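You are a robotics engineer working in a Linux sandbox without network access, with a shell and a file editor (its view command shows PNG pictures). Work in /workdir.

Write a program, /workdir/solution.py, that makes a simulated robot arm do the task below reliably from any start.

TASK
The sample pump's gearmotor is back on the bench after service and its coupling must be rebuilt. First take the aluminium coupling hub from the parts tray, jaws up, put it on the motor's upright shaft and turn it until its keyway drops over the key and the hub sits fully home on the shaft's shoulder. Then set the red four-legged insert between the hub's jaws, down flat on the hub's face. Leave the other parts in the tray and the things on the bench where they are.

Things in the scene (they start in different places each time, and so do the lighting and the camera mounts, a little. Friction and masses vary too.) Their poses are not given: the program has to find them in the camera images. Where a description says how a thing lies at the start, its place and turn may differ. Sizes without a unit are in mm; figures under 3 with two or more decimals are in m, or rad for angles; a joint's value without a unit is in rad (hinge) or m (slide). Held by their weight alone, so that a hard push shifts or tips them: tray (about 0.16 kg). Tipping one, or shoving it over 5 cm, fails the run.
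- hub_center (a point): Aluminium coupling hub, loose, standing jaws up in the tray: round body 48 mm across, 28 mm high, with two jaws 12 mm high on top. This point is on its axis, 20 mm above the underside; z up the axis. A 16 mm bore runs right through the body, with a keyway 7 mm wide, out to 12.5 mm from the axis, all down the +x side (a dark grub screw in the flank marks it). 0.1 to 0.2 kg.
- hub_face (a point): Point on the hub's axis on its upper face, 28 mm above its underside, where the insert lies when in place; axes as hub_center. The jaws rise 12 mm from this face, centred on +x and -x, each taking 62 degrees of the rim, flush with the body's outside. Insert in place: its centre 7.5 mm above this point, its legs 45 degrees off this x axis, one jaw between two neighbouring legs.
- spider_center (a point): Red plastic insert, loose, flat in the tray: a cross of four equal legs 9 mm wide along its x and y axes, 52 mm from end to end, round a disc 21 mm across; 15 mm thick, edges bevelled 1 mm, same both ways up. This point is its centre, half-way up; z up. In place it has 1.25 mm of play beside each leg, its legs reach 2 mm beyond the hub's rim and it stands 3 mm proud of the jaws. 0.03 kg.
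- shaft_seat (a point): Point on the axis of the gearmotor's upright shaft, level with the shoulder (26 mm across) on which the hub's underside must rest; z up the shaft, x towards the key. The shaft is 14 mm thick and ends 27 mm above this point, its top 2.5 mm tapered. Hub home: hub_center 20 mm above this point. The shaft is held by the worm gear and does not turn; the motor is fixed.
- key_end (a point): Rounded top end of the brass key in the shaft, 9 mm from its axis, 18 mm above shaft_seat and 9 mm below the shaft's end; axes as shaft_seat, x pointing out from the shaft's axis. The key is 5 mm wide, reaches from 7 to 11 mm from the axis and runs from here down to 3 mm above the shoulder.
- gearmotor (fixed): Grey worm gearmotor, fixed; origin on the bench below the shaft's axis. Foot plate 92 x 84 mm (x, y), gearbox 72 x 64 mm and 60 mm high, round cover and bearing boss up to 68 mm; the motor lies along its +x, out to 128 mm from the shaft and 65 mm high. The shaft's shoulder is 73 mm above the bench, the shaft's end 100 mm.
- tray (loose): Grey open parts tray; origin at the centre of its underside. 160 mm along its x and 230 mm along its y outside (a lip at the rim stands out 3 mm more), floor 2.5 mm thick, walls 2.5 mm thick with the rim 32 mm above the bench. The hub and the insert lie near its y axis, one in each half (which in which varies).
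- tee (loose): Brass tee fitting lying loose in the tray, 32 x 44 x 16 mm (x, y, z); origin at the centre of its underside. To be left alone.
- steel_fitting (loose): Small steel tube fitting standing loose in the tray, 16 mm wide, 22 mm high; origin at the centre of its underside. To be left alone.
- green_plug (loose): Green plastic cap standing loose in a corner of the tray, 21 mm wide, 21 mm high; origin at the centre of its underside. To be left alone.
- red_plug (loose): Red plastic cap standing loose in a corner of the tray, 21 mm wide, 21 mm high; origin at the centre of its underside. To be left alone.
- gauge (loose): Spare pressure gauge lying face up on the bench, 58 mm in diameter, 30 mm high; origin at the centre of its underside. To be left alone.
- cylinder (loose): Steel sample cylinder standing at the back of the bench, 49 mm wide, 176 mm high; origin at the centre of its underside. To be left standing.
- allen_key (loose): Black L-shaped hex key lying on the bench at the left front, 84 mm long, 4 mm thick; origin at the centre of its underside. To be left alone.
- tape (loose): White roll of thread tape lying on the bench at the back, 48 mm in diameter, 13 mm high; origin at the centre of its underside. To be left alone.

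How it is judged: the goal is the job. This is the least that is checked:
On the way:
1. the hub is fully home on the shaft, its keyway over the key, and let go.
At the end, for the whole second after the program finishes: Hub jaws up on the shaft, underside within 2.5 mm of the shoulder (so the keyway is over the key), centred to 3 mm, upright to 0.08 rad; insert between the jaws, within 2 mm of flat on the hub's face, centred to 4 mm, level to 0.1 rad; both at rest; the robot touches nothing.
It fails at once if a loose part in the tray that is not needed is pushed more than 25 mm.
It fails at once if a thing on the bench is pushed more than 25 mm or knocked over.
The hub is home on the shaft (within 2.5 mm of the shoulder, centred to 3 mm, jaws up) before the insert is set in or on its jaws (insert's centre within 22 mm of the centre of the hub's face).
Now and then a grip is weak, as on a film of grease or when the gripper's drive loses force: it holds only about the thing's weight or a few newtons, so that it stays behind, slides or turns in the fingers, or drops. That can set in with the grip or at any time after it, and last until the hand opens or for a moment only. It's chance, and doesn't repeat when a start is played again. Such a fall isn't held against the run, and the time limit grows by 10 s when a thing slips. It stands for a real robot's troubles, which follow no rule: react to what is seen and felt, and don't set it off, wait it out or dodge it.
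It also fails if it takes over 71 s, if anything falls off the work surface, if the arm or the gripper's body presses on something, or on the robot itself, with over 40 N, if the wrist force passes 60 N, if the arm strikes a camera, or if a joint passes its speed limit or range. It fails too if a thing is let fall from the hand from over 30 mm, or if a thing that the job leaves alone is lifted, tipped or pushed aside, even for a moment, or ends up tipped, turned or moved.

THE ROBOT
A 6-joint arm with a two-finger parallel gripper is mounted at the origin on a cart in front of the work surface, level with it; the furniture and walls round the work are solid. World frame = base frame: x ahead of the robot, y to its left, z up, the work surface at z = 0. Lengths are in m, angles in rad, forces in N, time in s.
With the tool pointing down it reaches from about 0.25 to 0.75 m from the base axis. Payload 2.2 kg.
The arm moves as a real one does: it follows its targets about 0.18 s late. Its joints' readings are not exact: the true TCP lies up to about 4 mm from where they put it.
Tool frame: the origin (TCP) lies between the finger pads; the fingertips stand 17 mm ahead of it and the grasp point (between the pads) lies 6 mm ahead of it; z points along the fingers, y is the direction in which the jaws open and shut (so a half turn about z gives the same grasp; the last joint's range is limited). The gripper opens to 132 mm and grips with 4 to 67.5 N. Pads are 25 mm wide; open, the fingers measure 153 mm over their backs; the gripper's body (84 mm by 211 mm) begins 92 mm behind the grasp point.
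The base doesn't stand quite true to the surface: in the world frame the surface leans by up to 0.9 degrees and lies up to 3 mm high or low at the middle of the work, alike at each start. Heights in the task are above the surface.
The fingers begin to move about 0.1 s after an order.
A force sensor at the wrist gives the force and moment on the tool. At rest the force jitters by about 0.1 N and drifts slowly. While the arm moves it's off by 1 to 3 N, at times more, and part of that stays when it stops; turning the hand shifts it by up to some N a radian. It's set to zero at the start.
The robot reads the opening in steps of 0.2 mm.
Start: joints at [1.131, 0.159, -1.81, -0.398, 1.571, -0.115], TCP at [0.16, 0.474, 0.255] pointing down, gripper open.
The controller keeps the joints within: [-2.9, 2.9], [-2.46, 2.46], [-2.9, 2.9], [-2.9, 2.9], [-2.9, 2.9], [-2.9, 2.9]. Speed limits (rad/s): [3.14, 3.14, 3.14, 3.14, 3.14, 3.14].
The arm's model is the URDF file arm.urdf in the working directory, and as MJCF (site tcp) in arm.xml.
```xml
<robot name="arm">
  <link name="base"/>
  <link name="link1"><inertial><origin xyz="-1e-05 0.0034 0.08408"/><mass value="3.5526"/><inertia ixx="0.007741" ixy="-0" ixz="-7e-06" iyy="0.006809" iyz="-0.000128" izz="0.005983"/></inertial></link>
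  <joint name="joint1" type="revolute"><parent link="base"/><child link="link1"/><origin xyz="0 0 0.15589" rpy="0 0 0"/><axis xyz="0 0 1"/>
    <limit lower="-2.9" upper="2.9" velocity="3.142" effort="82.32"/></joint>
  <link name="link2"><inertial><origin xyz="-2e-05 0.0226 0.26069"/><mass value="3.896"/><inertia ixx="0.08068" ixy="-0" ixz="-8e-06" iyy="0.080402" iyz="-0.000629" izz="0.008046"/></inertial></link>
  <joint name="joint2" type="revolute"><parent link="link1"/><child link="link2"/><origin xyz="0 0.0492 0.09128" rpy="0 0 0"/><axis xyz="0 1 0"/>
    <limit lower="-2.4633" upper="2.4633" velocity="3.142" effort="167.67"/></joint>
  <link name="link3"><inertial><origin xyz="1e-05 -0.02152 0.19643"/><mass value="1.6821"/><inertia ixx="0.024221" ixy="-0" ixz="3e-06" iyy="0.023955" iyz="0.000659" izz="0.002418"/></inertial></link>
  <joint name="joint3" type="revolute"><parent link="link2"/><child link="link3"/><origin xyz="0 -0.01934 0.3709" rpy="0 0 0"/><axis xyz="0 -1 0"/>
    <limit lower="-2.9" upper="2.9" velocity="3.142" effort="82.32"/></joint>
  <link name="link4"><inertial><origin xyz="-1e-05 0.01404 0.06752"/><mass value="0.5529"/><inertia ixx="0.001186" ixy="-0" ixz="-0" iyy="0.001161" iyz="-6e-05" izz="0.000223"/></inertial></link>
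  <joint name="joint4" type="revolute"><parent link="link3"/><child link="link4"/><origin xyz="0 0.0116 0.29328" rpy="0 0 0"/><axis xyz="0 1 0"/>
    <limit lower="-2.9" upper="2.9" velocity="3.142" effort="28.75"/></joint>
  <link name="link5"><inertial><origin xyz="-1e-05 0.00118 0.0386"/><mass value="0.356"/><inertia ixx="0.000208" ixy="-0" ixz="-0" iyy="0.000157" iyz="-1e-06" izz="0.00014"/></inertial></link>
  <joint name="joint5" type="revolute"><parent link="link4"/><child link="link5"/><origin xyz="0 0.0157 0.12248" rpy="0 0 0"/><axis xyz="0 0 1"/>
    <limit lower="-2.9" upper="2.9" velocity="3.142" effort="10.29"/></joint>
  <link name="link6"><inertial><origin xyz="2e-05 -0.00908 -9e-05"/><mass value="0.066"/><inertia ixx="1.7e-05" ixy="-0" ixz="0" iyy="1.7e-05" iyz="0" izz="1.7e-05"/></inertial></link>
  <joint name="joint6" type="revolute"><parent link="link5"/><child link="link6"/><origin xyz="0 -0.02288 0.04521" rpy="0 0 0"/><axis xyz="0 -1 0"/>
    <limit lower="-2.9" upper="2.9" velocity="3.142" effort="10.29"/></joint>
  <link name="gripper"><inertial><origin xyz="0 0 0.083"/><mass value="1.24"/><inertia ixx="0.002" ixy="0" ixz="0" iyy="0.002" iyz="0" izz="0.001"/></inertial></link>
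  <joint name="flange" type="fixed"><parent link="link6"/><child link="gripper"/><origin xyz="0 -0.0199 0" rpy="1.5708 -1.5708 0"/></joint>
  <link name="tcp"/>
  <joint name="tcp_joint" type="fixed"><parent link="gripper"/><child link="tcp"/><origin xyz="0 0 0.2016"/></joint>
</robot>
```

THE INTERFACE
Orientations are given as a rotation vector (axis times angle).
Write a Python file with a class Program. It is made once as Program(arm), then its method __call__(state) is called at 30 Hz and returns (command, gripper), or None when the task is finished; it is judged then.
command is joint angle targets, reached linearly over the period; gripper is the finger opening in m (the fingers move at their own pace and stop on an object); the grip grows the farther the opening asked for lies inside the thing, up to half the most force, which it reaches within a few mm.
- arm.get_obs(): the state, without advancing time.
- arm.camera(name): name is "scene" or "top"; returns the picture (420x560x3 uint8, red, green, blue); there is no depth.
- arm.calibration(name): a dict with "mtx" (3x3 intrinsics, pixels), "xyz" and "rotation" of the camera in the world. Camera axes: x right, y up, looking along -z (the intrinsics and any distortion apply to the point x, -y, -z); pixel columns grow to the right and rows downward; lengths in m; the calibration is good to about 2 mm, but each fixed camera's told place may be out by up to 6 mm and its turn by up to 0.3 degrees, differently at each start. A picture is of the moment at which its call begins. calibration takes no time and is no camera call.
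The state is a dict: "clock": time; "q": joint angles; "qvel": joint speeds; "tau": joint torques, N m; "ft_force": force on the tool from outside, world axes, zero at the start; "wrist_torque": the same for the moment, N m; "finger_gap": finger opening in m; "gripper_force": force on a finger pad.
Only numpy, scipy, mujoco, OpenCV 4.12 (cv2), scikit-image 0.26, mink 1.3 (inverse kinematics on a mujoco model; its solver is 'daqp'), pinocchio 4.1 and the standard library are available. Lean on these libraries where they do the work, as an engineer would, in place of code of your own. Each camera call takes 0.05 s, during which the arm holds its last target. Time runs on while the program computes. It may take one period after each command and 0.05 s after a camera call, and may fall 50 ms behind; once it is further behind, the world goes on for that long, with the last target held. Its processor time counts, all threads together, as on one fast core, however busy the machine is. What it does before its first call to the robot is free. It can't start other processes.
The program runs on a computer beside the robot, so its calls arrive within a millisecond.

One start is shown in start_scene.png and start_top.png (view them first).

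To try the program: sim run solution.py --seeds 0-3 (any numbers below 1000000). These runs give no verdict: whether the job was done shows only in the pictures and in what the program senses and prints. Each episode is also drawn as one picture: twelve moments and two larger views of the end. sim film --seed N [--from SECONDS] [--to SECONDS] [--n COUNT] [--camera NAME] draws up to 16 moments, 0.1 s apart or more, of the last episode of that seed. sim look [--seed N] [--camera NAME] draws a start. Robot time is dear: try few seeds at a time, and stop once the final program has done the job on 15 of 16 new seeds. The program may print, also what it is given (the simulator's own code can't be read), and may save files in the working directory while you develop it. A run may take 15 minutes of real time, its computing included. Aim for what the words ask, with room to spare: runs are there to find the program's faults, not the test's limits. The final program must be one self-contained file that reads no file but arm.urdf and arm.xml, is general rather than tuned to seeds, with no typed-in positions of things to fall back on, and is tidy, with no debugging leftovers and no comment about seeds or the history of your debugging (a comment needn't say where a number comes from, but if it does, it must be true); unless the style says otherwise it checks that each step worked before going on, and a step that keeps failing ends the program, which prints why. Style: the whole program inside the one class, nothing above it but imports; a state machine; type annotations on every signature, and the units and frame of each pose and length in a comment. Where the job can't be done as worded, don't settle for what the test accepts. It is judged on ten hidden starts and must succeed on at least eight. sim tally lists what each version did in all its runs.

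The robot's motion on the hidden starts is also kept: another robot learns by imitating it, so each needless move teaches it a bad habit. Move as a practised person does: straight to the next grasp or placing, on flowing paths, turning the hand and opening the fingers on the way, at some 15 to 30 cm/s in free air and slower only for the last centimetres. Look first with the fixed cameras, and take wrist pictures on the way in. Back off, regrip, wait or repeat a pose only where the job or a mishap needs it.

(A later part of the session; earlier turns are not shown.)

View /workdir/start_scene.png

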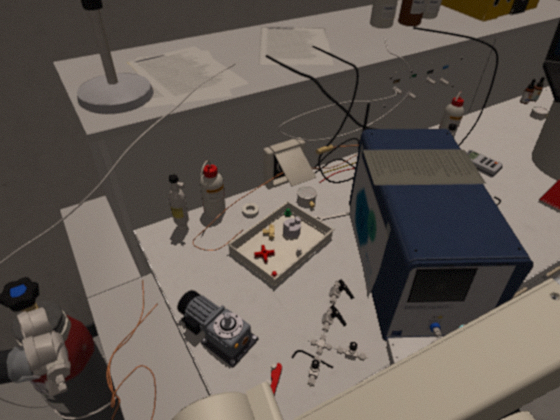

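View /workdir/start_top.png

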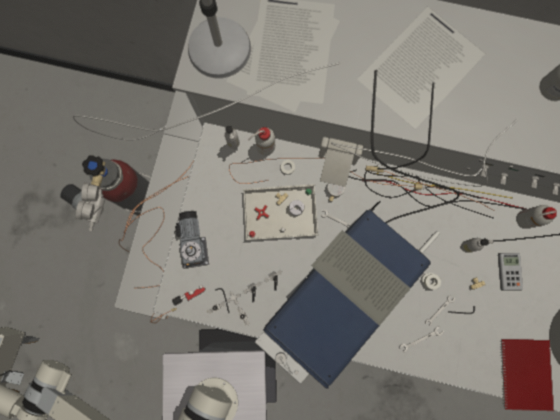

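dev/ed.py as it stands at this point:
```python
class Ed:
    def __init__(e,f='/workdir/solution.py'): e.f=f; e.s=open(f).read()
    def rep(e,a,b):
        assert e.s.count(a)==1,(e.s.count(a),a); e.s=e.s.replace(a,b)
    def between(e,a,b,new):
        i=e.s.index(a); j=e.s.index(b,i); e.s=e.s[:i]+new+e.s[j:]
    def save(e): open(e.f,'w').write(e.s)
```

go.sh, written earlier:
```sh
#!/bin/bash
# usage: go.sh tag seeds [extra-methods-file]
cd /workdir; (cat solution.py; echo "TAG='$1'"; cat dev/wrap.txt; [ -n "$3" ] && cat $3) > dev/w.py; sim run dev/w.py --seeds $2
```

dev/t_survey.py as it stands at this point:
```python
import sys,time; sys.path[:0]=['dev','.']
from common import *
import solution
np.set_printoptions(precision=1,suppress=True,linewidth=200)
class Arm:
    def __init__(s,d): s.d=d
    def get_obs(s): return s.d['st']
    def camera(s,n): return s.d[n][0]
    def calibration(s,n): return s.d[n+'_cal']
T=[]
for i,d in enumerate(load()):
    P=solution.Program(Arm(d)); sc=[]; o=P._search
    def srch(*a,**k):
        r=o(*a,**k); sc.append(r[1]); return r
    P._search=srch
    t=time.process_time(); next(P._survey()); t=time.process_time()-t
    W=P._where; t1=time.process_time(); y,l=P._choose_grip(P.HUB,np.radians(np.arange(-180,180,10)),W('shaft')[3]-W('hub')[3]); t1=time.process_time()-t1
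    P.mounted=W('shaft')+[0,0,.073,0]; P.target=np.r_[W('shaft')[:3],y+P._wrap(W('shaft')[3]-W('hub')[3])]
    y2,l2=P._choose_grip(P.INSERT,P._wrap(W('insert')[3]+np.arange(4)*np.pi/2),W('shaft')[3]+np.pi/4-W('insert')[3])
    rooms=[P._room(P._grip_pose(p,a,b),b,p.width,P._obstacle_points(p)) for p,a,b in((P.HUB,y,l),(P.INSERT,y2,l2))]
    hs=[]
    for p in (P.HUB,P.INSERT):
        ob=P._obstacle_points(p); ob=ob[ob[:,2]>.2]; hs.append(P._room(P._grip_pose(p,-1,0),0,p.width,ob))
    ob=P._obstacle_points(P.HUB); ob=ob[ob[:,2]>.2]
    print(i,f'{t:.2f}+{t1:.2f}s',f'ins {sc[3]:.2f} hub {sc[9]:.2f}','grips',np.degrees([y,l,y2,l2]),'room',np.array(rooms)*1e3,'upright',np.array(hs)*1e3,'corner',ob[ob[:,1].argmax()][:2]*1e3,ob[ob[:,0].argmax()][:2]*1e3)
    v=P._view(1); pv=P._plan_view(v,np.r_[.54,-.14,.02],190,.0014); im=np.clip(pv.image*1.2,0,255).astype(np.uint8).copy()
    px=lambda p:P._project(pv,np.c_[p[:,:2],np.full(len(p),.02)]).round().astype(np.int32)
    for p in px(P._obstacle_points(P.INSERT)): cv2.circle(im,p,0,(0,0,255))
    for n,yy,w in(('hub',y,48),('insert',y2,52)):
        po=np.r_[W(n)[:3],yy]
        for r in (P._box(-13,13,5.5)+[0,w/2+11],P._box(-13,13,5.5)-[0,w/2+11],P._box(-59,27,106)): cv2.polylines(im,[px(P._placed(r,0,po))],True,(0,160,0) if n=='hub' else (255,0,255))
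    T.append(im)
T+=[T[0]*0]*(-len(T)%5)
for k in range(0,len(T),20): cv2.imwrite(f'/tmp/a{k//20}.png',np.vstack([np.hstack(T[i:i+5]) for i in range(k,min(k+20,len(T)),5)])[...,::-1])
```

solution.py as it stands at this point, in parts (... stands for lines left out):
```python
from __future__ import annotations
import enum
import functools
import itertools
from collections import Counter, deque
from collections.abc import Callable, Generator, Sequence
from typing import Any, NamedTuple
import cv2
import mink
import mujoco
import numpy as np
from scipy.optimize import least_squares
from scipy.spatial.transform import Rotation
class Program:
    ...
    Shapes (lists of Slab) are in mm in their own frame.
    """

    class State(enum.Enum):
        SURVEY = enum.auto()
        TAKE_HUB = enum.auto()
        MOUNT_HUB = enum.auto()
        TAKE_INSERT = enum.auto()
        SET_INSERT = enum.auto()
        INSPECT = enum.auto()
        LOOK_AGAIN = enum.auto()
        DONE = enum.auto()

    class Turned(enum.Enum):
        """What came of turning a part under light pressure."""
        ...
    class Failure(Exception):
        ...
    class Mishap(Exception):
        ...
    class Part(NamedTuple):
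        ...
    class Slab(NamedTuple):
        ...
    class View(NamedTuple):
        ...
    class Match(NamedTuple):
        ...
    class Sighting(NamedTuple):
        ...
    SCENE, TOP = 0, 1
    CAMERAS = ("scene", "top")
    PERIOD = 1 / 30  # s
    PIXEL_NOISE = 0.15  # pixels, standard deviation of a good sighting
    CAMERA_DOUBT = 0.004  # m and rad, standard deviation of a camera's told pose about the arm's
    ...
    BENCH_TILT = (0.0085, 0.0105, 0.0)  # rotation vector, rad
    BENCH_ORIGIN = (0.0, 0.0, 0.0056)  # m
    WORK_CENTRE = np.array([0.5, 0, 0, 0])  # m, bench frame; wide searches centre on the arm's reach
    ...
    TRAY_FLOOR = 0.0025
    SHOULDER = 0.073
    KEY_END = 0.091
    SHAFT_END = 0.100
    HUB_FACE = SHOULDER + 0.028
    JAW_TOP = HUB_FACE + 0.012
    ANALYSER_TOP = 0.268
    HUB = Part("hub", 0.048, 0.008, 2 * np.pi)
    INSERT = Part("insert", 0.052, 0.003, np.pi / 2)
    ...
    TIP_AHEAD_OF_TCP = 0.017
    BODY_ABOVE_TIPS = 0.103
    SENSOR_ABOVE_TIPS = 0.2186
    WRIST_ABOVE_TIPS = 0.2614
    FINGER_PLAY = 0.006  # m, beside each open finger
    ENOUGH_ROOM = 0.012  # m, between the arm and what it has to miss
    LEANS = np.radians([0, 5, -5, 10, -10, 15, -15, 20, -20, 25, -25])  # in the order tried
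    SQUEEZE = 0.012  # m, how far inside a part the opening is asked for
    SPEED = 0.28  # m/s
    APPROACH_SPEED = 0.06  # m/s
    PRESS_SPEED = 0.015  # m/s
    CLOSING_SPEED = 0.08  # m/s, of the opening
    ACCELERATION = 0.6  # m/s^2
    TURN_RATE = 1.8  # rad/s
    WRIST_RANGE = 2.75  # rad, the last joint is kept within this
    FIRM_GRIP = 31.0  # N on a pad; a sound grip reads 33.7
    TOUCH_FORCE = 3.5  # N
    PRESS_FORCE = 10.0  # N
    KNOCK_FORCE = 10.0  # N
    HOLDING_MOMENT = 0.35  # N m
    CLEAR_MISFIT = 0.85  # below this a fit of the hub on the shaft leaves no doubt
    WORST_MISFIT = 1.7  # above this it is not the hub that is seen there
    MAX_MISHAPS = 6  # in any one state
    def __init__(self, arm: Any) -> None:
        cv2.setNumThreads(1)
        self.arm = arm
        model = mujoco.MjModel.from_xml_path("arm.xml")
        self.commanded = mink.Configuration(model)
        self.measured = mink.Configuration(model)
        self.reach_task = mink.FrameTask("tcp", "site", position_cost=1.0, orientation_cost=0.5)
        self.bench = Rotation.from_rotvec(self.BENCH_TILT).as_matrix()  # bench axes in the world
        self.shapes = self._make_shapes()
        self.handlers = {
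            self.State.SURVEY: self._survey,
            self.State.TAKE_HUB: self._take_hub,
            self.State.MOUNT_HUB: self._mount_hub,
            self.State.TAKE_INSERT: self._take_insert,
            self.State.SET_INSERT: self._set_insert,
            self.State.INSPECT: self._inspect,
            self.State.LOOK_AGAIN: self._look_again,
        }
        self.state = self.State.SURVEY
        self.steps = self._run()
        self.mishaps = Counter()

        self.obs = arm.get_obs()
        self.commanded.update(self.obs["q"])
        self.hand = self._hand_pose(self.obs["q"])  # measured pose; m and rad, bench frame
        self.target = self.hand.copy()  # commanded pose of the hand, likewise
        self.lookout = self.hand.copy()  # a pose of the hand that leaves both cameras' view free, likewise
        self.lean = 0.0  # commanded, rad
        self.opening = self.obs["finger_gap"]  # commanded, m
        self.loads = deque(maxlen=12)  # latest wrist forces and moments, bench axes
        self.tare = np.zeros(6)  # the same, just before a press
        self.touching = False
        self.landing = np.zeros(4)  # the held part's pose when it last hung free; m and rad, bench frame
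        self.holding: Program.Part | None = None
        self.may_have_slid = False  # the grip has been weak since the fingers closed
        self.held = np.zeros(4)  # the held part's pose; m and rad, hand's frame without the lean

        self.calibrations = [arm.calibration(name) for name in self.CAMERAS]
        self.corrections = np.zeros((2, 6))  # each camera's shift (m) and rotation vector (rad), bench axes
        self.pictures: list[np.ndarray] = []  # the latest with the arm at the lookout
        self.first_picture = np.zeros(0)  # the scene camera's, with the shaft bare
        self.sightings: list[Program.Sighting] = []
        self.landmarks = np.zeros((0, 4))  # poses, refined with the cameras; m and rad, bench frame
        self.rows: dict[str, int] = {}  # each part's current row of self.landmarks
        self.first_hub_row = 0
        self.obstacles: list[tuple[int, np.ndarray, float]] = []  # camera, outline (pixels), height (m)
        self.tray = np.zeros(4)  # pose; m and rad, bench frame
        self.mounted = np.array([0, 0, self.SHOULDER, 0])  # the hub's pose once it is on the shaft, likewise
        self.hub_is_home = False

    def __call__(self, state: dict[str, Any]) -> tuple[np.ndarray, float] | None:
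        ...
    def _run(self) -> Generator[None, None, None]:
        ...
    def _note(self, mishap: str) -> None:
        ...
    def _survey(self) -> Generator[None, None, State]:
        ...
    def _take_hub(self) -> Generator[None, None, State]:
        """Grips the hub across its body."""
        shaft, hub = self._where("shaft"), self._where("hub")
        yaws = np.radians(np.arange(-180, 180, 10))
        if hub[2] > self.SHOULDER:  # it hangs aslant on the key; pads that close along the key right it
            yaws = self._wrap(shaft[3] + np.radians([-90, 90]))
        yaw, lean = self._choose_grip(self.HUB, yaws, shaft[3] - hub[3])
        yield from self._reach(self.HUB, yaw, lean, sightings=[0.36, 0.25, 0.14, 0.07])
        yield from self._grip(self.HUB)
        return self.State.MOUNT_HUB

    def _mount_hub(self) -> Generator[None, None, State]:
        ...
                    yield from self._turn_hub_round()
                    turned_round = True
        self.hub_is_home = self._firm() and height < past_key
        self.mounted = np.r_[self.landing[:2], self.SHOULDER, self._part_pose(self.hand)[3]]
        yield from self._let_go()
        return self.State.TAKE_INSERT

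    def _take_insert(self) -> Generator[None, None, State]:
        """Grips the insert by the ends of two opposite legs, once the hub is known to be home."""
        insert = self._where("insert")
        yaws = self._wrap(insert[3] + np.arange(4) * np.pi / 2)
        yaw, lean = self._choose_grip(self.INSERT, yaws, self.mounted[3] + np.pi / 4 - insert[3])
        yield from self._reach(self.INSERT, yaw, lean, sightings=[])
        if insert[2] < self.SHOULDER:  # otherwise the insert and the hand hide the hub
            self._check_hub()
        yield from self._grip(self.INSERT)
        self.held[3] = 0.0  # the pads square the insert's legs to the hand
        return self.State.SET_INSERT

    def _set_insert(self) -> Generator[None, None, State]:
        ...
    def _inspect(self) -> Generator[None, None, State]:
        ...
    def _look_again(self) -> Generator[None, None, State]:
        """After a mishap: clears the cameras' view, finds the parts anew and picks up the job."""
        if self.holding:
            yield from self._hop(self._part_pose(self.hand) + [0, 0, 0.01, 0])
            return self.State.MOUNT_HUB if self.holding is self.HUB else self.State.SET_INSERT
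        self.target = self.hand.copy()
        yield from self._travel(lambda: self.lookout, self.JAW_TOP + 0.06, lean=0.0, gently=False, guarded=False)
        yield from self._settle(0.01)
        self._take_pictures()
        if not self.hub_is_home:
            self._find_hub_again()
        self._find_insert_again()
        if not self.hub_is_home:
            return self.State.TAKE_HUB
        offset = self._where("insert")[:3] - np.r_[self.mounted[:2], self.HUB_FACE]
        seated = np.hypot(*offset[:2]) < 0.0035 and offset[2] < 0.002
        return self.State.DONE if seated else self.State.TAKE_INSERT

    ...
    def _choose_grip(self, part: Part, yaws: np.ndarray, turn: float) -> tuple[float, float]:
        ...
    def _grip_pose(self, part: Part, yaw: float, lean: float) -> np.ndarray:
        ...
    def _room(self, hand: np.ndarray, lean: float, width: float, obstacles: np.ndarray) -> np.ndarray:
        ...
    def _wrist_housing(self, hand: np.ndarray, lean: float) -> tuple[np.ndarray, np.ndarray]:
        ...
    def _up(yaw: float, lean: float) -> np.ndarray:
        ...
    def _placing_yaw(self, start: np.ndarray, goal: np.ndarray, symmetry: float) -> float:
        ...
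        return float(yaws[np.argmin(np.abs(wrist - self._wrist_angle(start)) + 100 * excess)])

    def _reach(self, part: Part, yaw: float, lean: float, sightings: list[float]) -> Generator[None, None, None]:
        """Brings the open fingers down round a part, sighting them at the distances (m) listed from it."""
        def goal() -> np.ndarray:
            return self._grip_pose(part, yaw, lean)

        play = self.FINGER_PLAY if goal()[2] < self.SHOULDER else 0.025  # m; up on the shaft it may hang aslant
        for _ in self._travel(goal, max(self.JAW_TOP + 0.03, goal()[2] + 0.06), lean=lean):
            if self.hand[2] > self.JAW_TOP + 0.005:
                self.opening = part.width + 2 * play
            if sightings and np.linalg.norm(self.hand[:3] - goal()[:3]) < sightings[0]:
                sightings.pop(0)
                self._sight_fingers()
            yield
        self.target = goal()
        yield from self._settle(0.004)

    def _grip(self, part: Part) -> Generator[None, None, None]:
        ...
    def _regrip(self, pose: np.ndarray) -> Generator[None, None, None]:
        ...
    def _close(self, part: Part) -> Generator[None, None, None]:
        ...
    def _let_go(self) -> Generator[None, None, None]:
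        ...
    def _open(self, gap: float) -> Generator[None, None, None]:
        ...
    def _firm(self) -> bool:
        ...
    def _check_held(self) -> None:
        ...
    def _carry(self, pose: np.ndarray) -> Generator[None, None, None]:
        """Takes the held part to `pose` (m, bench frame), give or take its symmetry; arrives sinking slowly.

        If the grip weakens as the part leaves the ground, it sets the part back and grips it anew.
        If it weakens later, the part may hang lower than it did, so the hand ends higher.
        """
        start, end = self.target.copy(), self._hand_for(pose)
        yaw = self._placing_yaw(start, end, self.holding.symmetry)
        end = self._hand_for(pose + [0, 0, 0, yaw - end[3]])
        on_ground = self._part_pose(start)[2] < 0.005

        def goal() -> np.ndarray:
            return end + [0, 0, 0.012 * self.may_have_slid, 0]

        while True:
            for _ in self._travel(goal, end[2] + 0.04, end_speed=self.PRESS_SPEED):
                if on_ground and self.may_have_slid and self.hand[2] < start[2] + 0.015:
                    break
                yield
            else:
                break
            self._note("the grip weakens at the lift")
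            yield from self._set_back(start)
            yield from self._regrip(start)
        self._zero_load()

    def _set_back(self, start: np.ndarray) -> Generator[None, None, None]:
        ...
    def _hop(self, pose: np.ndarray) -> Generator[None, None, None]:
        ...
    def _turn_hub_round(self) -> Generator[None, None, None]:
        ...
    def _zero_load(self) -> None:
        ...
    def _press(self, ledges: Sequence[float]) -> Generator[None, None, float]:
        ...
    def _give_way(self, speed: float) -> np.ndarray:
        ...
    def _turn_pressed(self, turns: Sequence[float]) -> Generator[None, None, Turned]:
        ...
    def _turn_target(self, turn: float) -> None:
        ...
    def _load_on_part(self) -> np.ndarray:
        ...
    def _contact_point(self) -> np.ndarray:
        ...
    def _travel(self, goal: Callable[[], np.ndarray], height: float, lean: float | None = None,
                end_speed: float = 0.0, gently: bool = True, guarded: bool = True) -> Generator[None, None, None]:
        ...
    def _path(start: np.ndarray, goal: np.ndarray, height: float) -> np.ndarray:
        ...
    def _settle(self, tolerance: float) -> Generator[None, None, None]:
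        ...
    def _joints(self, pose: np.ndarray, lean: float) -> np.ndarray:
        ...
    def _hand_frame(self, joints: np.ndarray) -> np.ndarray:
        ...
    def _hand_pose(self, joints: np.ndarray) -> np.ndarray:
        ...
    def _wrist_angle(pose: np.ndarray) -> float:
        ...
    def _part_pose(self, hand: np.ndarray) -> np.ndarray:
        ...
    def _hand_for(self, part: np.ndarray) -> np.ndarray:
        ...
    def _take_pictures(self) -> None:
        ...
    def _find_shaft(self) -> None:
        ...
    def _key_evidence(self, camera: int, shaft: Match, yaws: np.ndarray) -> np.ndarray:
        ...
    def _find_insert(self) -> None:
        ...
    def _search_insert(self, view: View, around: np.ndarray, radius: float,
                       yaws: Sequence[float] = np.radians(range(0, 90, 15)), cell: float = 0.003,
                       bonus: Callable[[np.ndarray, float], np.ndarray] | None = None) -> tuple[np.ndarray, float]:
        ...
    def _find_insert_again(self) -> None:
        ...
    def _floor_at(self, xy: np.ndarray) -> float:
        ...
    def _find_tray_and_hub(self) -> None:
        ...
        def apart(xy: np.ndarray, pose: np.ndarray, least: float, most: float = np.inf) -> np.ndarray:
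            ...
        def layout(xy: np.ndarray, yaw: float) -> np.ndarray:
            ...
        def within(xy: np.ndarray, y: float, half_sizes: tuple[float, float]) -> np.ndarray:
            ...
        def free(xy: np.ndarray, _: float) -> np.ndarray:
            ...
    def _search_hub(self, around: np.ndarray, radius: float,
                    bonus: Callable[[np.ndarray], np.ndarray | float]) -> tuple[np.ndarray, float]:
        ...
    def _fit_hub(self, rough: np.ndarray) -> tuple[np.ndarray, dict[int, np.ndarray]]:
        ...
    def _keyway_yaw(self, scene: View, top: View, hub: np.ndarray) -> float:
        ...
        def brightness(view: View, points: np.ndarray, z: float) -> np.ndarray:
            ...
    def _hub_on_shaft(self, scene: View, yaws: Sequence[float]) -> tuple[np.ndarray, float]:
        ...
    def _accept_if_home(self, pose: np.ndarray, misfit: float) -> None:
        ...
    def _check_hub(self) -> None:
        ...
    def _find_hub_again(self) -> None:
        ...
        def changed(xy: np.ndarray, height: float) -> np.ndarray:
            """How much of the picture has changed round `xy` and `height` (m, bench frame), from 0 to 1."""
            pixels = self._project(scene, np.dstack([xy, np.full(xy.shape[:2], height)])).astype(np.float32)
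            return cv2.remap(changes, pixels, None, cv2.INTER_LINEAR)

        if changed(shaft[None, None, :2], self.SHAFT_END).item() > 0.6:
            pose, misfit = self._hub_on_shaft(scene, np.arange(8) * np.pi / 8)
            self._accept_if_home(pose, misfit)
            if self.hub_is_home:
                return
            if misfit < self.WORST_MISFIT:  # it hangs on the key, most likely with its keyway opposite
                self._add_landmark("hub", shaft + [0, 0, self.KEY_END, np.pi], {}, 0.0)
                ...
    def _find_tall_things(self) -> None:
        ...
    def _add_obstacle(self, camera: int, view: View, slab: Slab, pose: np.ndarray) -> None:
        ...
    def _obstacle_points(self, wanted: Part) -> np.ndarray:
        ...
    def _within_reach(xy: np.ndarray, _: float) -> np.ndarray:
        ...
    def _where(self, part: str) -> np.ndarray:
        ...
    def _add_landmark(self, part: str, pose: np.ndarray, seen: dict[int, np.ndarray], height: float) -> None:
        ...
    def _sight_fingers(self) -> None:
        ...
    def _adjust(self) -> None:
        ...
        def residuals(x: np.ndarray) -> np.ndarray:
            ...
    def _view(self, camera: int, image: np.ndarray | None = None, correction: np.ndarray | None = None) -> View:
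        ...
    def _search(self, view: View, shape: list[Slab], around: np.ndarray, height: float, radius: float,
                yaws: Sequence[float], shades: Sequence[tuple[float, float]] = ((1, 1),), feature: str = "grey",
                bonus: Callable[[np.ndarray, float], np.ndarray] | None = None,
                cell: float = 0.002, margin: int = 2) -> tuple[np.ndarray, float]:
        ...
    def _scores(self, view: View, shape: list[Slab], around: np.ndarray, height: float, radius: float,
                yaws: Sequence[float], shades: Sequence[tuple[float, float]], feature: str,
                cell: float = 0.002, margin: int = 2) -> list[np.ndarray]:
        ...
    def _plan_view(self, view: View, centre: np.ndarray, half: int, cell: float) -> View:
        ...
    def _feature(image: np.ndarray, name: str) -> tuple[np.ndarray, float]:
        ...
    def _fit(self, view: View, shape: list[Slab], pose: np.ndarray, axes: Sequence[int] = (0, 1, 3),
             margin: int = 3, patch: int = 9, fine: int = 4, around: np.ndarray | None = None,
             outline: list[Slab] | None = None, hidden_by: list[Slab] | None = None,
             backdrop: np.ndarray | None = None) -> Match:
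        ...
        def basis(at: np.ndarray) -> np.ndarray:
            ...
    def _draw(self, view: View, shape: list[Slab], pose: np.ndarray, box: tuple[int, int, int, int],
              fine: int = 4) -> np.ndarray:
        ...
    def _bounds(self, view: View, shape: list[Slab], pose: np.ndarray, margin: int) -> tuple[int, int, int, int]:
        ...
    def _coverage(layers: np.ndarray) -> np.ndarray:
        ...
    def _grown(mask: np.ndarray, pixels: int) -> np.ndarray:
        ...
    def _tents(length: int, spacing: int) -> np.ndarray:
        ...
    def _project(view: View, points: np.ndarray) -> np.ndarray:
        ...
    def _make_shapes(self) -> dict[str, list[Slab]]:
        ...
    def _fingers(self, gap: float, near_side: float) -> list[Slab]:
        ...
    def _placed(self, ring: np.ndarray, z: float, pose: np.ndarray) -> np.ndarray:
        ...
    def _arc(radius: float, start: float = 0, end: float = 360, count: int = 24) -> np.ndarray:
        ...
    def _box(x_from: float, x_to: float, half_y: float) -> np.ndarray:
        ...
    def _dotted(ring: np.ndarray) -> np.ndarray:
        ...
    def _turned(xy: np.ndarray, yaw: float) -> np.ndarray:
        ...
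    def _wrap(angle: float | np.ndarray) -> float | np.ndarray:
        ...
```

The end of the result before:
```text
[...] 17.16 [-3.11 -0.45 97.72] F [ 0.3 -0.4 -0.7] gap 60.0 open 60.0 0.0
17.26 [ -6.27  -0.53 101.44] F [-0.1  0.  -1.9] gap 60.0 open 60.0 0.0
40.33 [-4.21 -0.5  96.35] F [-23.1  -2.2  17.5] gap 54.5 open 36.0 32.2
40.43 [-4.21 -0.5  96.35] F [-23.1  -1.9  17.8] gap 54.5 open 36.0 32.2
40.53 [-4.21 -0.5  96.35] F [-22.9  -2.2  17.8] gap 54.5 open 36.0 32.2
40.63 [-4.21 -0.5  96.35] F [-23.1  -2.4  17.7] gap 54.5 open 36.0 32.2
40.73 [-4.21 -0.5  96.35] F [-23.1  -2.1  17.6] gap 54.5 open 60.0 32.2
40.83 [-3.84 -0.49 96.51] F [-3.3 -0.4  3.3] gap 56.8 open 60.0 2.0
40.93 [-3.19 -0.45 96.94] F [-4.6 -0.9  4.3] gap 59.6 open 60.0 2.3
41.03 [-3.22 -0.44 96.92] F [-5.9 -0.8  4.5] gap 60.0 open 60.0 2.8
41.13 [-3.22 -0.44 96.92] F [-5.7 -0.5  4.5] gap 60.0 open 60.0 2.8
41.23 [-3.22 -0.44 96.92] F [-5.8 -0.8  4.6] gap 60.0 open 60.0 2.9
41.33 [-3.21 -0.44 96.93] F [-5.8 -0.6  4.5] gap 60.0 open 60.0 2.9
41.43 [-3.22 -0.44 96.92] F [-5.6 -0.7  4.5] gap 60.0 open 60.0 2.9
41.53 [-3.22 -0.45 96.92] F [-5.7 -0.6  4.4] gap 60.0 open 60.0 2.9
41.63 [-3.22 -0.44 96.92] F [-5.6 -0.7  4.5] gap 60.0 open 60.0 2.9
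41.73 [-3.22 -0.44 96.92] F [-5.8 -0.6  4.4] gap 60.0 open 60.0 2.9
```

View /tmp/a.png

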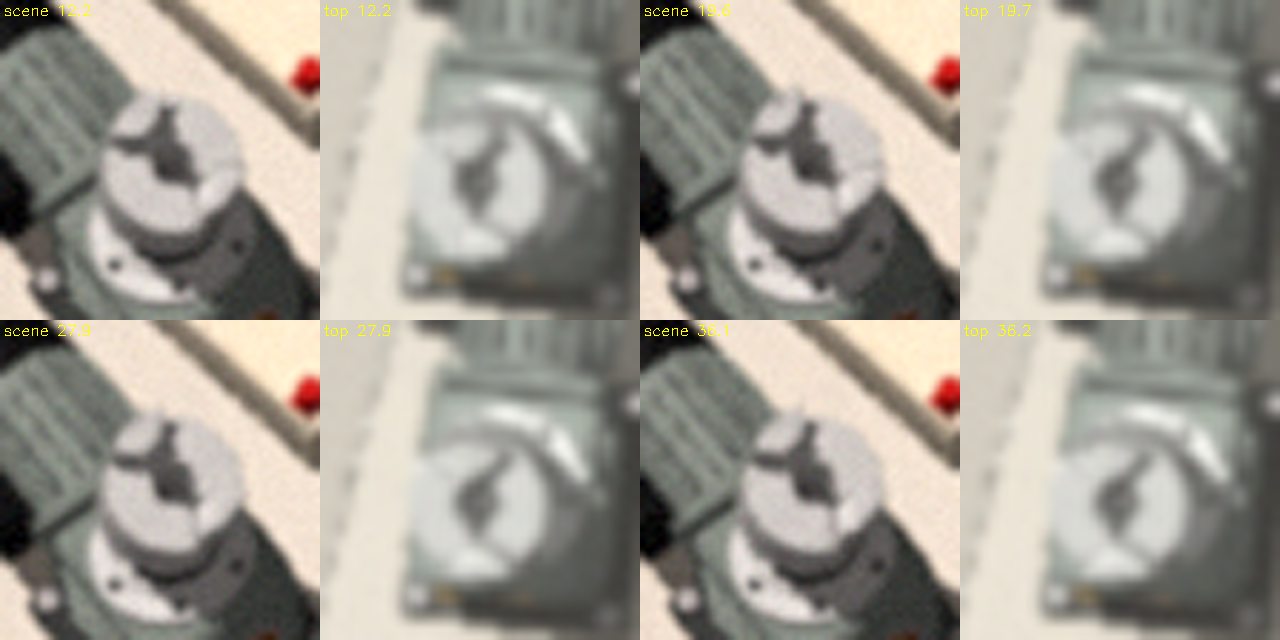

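```bash
cd /workdir && cat > /tmp/e.py <<'EOF'
import sys; sys.path.insert(0,'dev')
from ed import Ed
e=Ed()
e.between("""        shaft, hub = self._where("shaft"), self._where("hub")""","        yield from self._reach(self.HUB, yaw, lean, sightings=[0.36","""        turn = self._where("shaft")[3] - self._where("hub")[3]
        yaw, lean = self._choose_grip(self.HUB, np.radians(np.arange(-180, 180, 10)), turn)
        self.first_grip = self.first_grip or (yaw, lean)
""")
e.rep("""    def _take_insert(self)""",'''    def _return_hub(self) -> Generator[None, None, State]:
        """Lifts a hub that hangs aslant off the key and stands it where it first stood, so that it rights itself."""
        spot, (yaw, lean) = self.landmarks[self.first_hub_row], self.first_grip
        across_key = self._placing_yaw(self.target, self._where("shaft"), np.pi)  # pads on the flanks that stay upright
        yield from self._reach(self.HUB, across_key, lean, sightings=[])
        yield from self._grip(self.HUB)
        yield from self._hop(np.r_[self._part_pose(self.hand)[:2], self.SHAFT_END, self._where("hub")[3]])
        yield from self._carry(np.r_[spot[:2], 0.018, yaw + self.held[3]])
        yield from self._press((0.01, self.TRAY_FLOOR))
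        yield from self._let_go()
        return self.State.LOOK_AGAIN

    def _take_insert(self)''')
e.rep("""        TAKE_INSERT = enum.auto()
""","""        RETURN_HUB = enum.auto()
        TAKE_INSERT = enum.auto()
""")
e.rep("""            self.State.TAKE_INSERT: self._take_insert,
""","""            self.State.RETURN_HUB: self._return_hub,
            self.State.TAKE_INSERT: self._take_insert,
""")
e.rep("""        if not self.hub_is_home:
            return self.State.TAKE_HUB
""","""        if not self.hub_is_home:
            return self.State.TAKE_HUB if self._where("hub")[2] < self.SHOULDER else self.State.RETURN_HUB
""")
e.rep("""        self.first_hub_row = 0
""","""        self.first_hub_row = 0
        self.first_grip: tuple[float, float] | None = None  # the hand's yaw and lean (rad) as it first took the hub
""")
e.rep("self._travel(goal, end[2] + 0.04, end_speed","self._travel(goal, max(start[2], end[2]) + 0.04, end_speed")
e.rep("""  # it hangs on the key, most likely with its keyway opposite
                self._add_landmark("hub", shaft + [0, 0, self.KEY_END, np.pi], {}, 0.0)""","""  # it hangs aslant on the key, where it can't be measured
                self._add_landmark("hub", shaft + [0, 0, self.KEY_END, 0], {}, 0.0)""")
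e.rep("else 0.025  # m; up on","else 0.02  # m; up on")
e.save()
EOF
python /tmp/e.py; awk 'length>120{print FILENAME": "FNR": "length}' solution.py; dev/go.sh o 102 dev/f5.txt
```

```text
seed 102: ran (42.65 s, 1.12 s of it while the program computed)
  peaks (forces smoothed over 0.04 s; joint_speed as a share of its limit): {'wrist_N': 13.38, 'joint_speed': 0.62}
  printed:
    data/run_o_0.08273.pkl
      keyway 210.0
      grip hub [-40.   0.] [ 0.555 -0.065  0.002]
      9.4 stall z=89.4 dxy=[ 0.1 -0. ] dyaw=-0.0 load=[-4.09 -0.15 14.4   0.05 -0.19 -0.02] e=-0.4
    9.6 s: MOUNT_HUB: (injected) left on the key
      hub seen z=100 [-2.9 -2.6] yaw -34.5 misfit 1.12
      20.0 stall z=12.1 dxy=[548.9 -64.8] dyaw=-40.1 load=[-2.48 -0.22  8.61  0.21  0.11  0.03] e=-0.1
      keyway 139.0
      grip hub [60.  0.] [ 0.548 -0.064  0.002]
      33.0 stall z=73.0 dxy=[ 0. -0.] dyaw=0.0 load=[-1.41  0.53  6.16 -0.17 -0.01 -0.01] e=0.0
      grip insert [-84.   0.] [ 0.547 -0.192  0.002]
      hub seen z=73 [1.  0.2] yaw -0.9 misfit 0.53
      40.1 stall z=101.0 dxy=[-0. -0.] dyaw=-45.0 load=[-1.15 -0.23  5.72 -0.04  0.09 -0.01] e=-0.1
      inspect [0.  1.4] 0.91
    41.2 s: the hub is home and the insert lies in its jaws
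seed 102 drawn, picture: /workdir/pics/film_99_102.png
1 run
```

```bash
cd /workdir && sed -e 's/np.r_\[.54,-.14,.02\],190,.0014/np.r_[P.tray[:2],.02],190,.00085/' -e 's/enumerate(load())/list(enumerate(load()))[20:]/' -e 's/,P._box(-59,27,106))/)/' -e 's/pv.image\*1.2/pv.image*215\/np.percentile(pv.image,90)/' dev/t_survey.py > /tmp/ts.py; OMP_NUM_THREADS=1 python /tmp/ts.py | grep -o "^[0-9]* [0-9.+]*s" | tr '\n' ' '
```

View /tmp/a0.png

View /tmp/a1.png

```text
20 0.71+0.01s 21 0.70+0.07s 22 0.68+0.04s 23 0.78+0.08s 24 0.70+0.05s 25 0.73+0.04s 26 0.66+0.05s 27 0.70+0.07s 28 0.68+0.06s 29 0.70+0.07s 30 0.75+0.07s 31 0.67+0.05s 32 0.69+0.01s 33 0.65+0.05s 34 0.65+0.05s 35 0.72+0.04s 36 0.77+0.07s 37 0.72+0.01s 38 0.73+0.06s 39 0.67+0.01s 40 0.72+0.07s 41 0.70+0.06s 42 0.71+0.04s 43 0.70+0.05s 44 0.64+0.07s 45 0.71+0.05s 46 0.62+0.01s 47 0.67+0.07s 48 0.71+0.05s 49 0.70+0.04s 50 0.75+0.04s 51 0.69+0.08s 52 0.80+0.01s 53 0.73+0.05s 54 0.71+0.02s 55 0.71+0.04s
```

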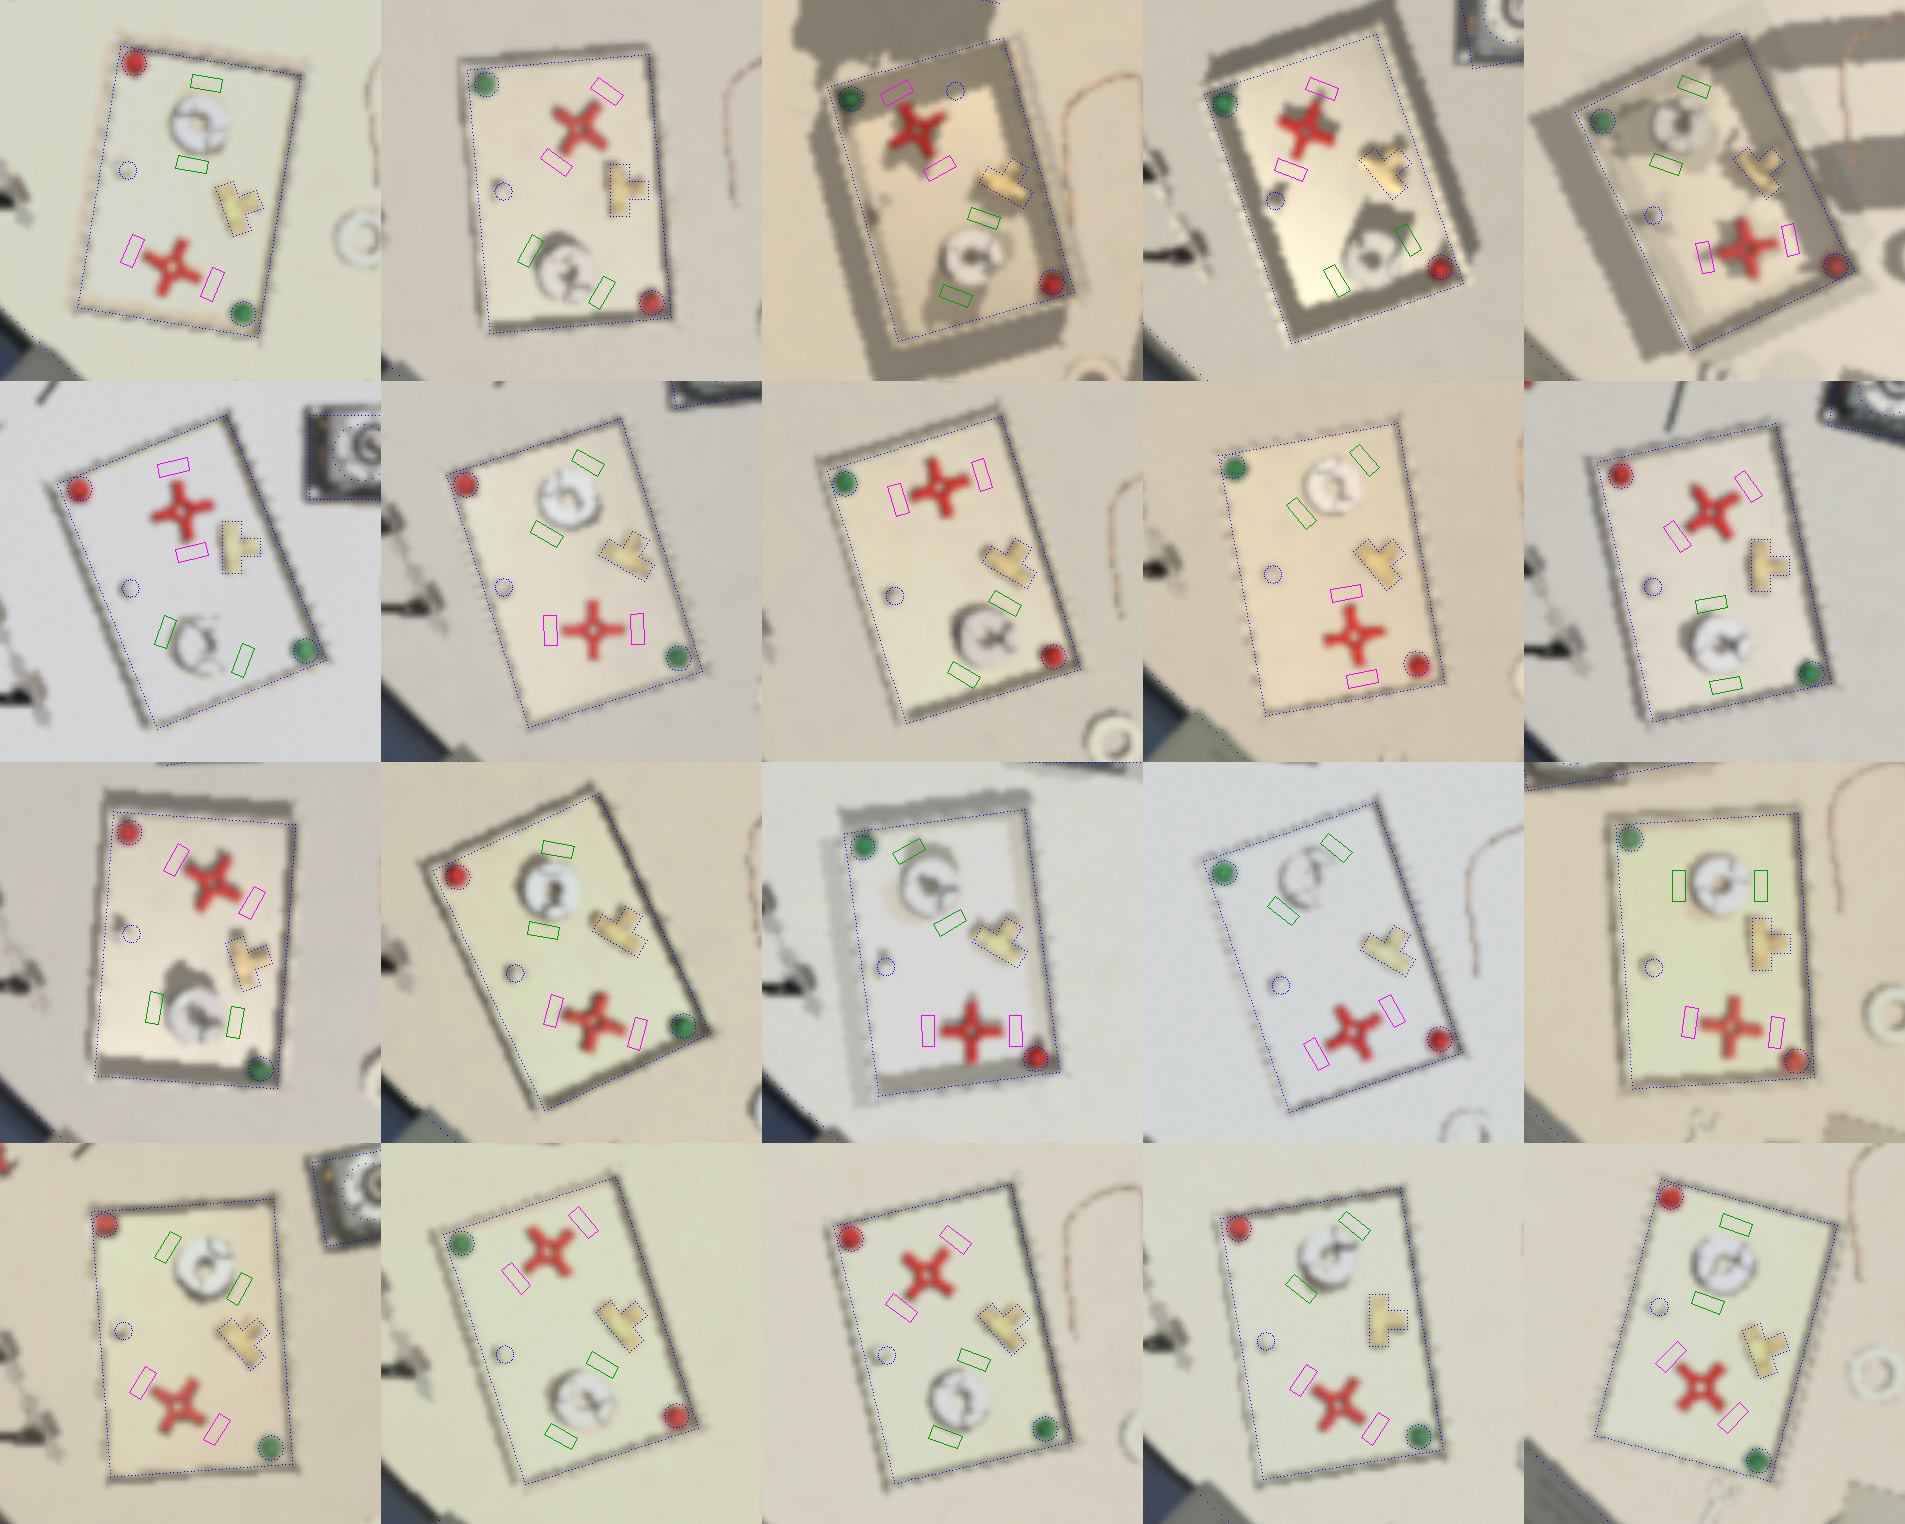

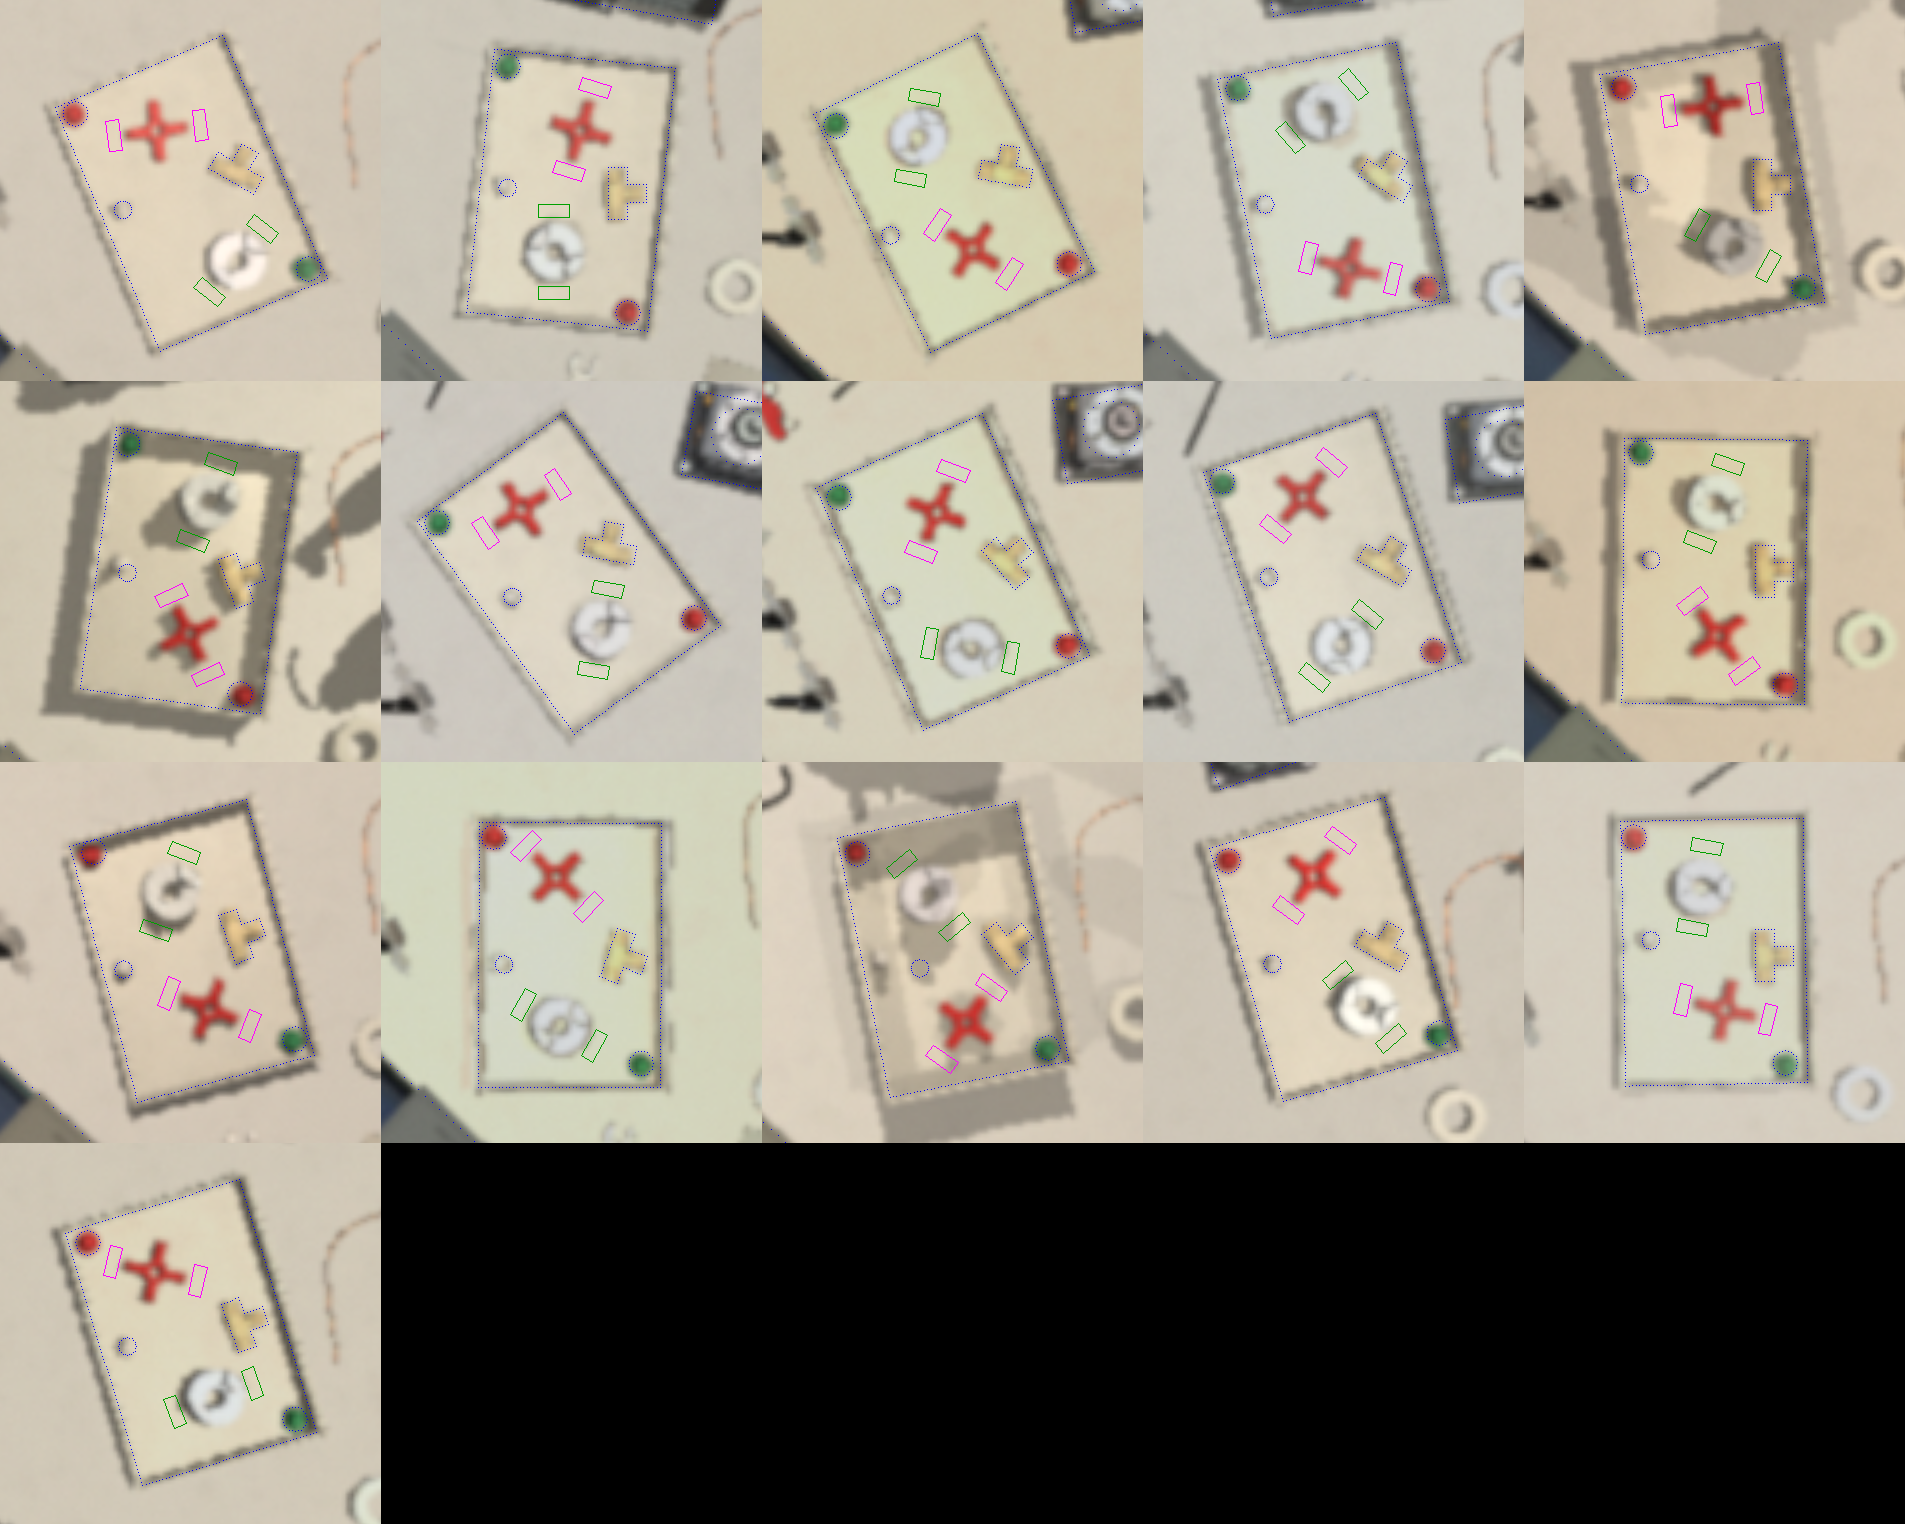

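```bash
cd /workdir && dev/go.sh p 52,45
```

```text
seed 52: ran (26.17 s, 0.64 s of it while the program computed)
  peaks (forces smoothed over 0.04 s; joint_speed as a share of its limit): {'wrist_N': 22.65, 'joint_speed': 0.64}
  printed:
    data/run_p_0.08859.pkl
      grip hub [40.  0.] [ 0.557 -0.141  0.002]
      10.8 stall z=89.8 dxy=[-0.6 -1.3] dyaw=0.2 load=[-6.71 -2.88 17.65 -0.22  0.02 -0.04] e=0.6
    10.8 s: MOUNT_HUB: the keyway missed the key
      16.3 stall z=73.0 dxy=[-0.4 -1.6] dyaw=-179.8 load=[-0.13  0.25  5.12 -0.01  0.07 -0.01] e=0.6
      grip insert [55.  5.] [ 0.589 -0.248  0.002]
      hub seen z=73 [-0.3 -0.4] yaw 1.6 misfit 0.66
      23.7 stall z=101.1 dxy=[ 0.  -0.1] dyaw=-45.0 load=[-1.57  0.06  5.52 -0.03 -0.04  0.01] e=0.0
      inspect [0.7 1.4] 0.91
    24.7 s: the hub is home and the insert lies in its jaws
seed 45: ran (19.77 s, 0.6 s of it while the program computed)
  peaks (forces smoothed over 0.04 s; joint_speed as a share of its limit): {'wrist_N': 21.86, 'joint_speed': 0.45}
  printed:
    data/run_p_0.06751.pkl
      grip hub [-20.   0.] [ 0.584 -0.118  0.002]
    5.4 s: MOUNT_HUB: the grip weakens at the lift
      5.4 sag 30.9
      10.3 stall z=73.4 dxy=[-0.3 -0.2] dyaw=-0.0 load=[-7.26 -0.46  8.2  -0.02  0.06 -0.02] e=-0.2
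      grip insert [25.  5.] [ 0.561 -0.228  0.002]
      hub seen z=73 [ 1.2 -0.4] yaw 5.8 misfit 0.50
      17.2 stall z=101.1 dxy=[-0.1 -0.1] dyaw=45.0 load=[-1.39 -0.71  4.86  0.09  0.1  -0.01] e=-0.0
      inspect [1.4 1.4] 0.92
    18.3 s: the hub is home and the insert lies in its jaws
seed 45 drawn, picture: /workdir/pics/film_101_45.png
seed 52 drawn, picture: /workdir/pics/film_101_52.png
2 run
```

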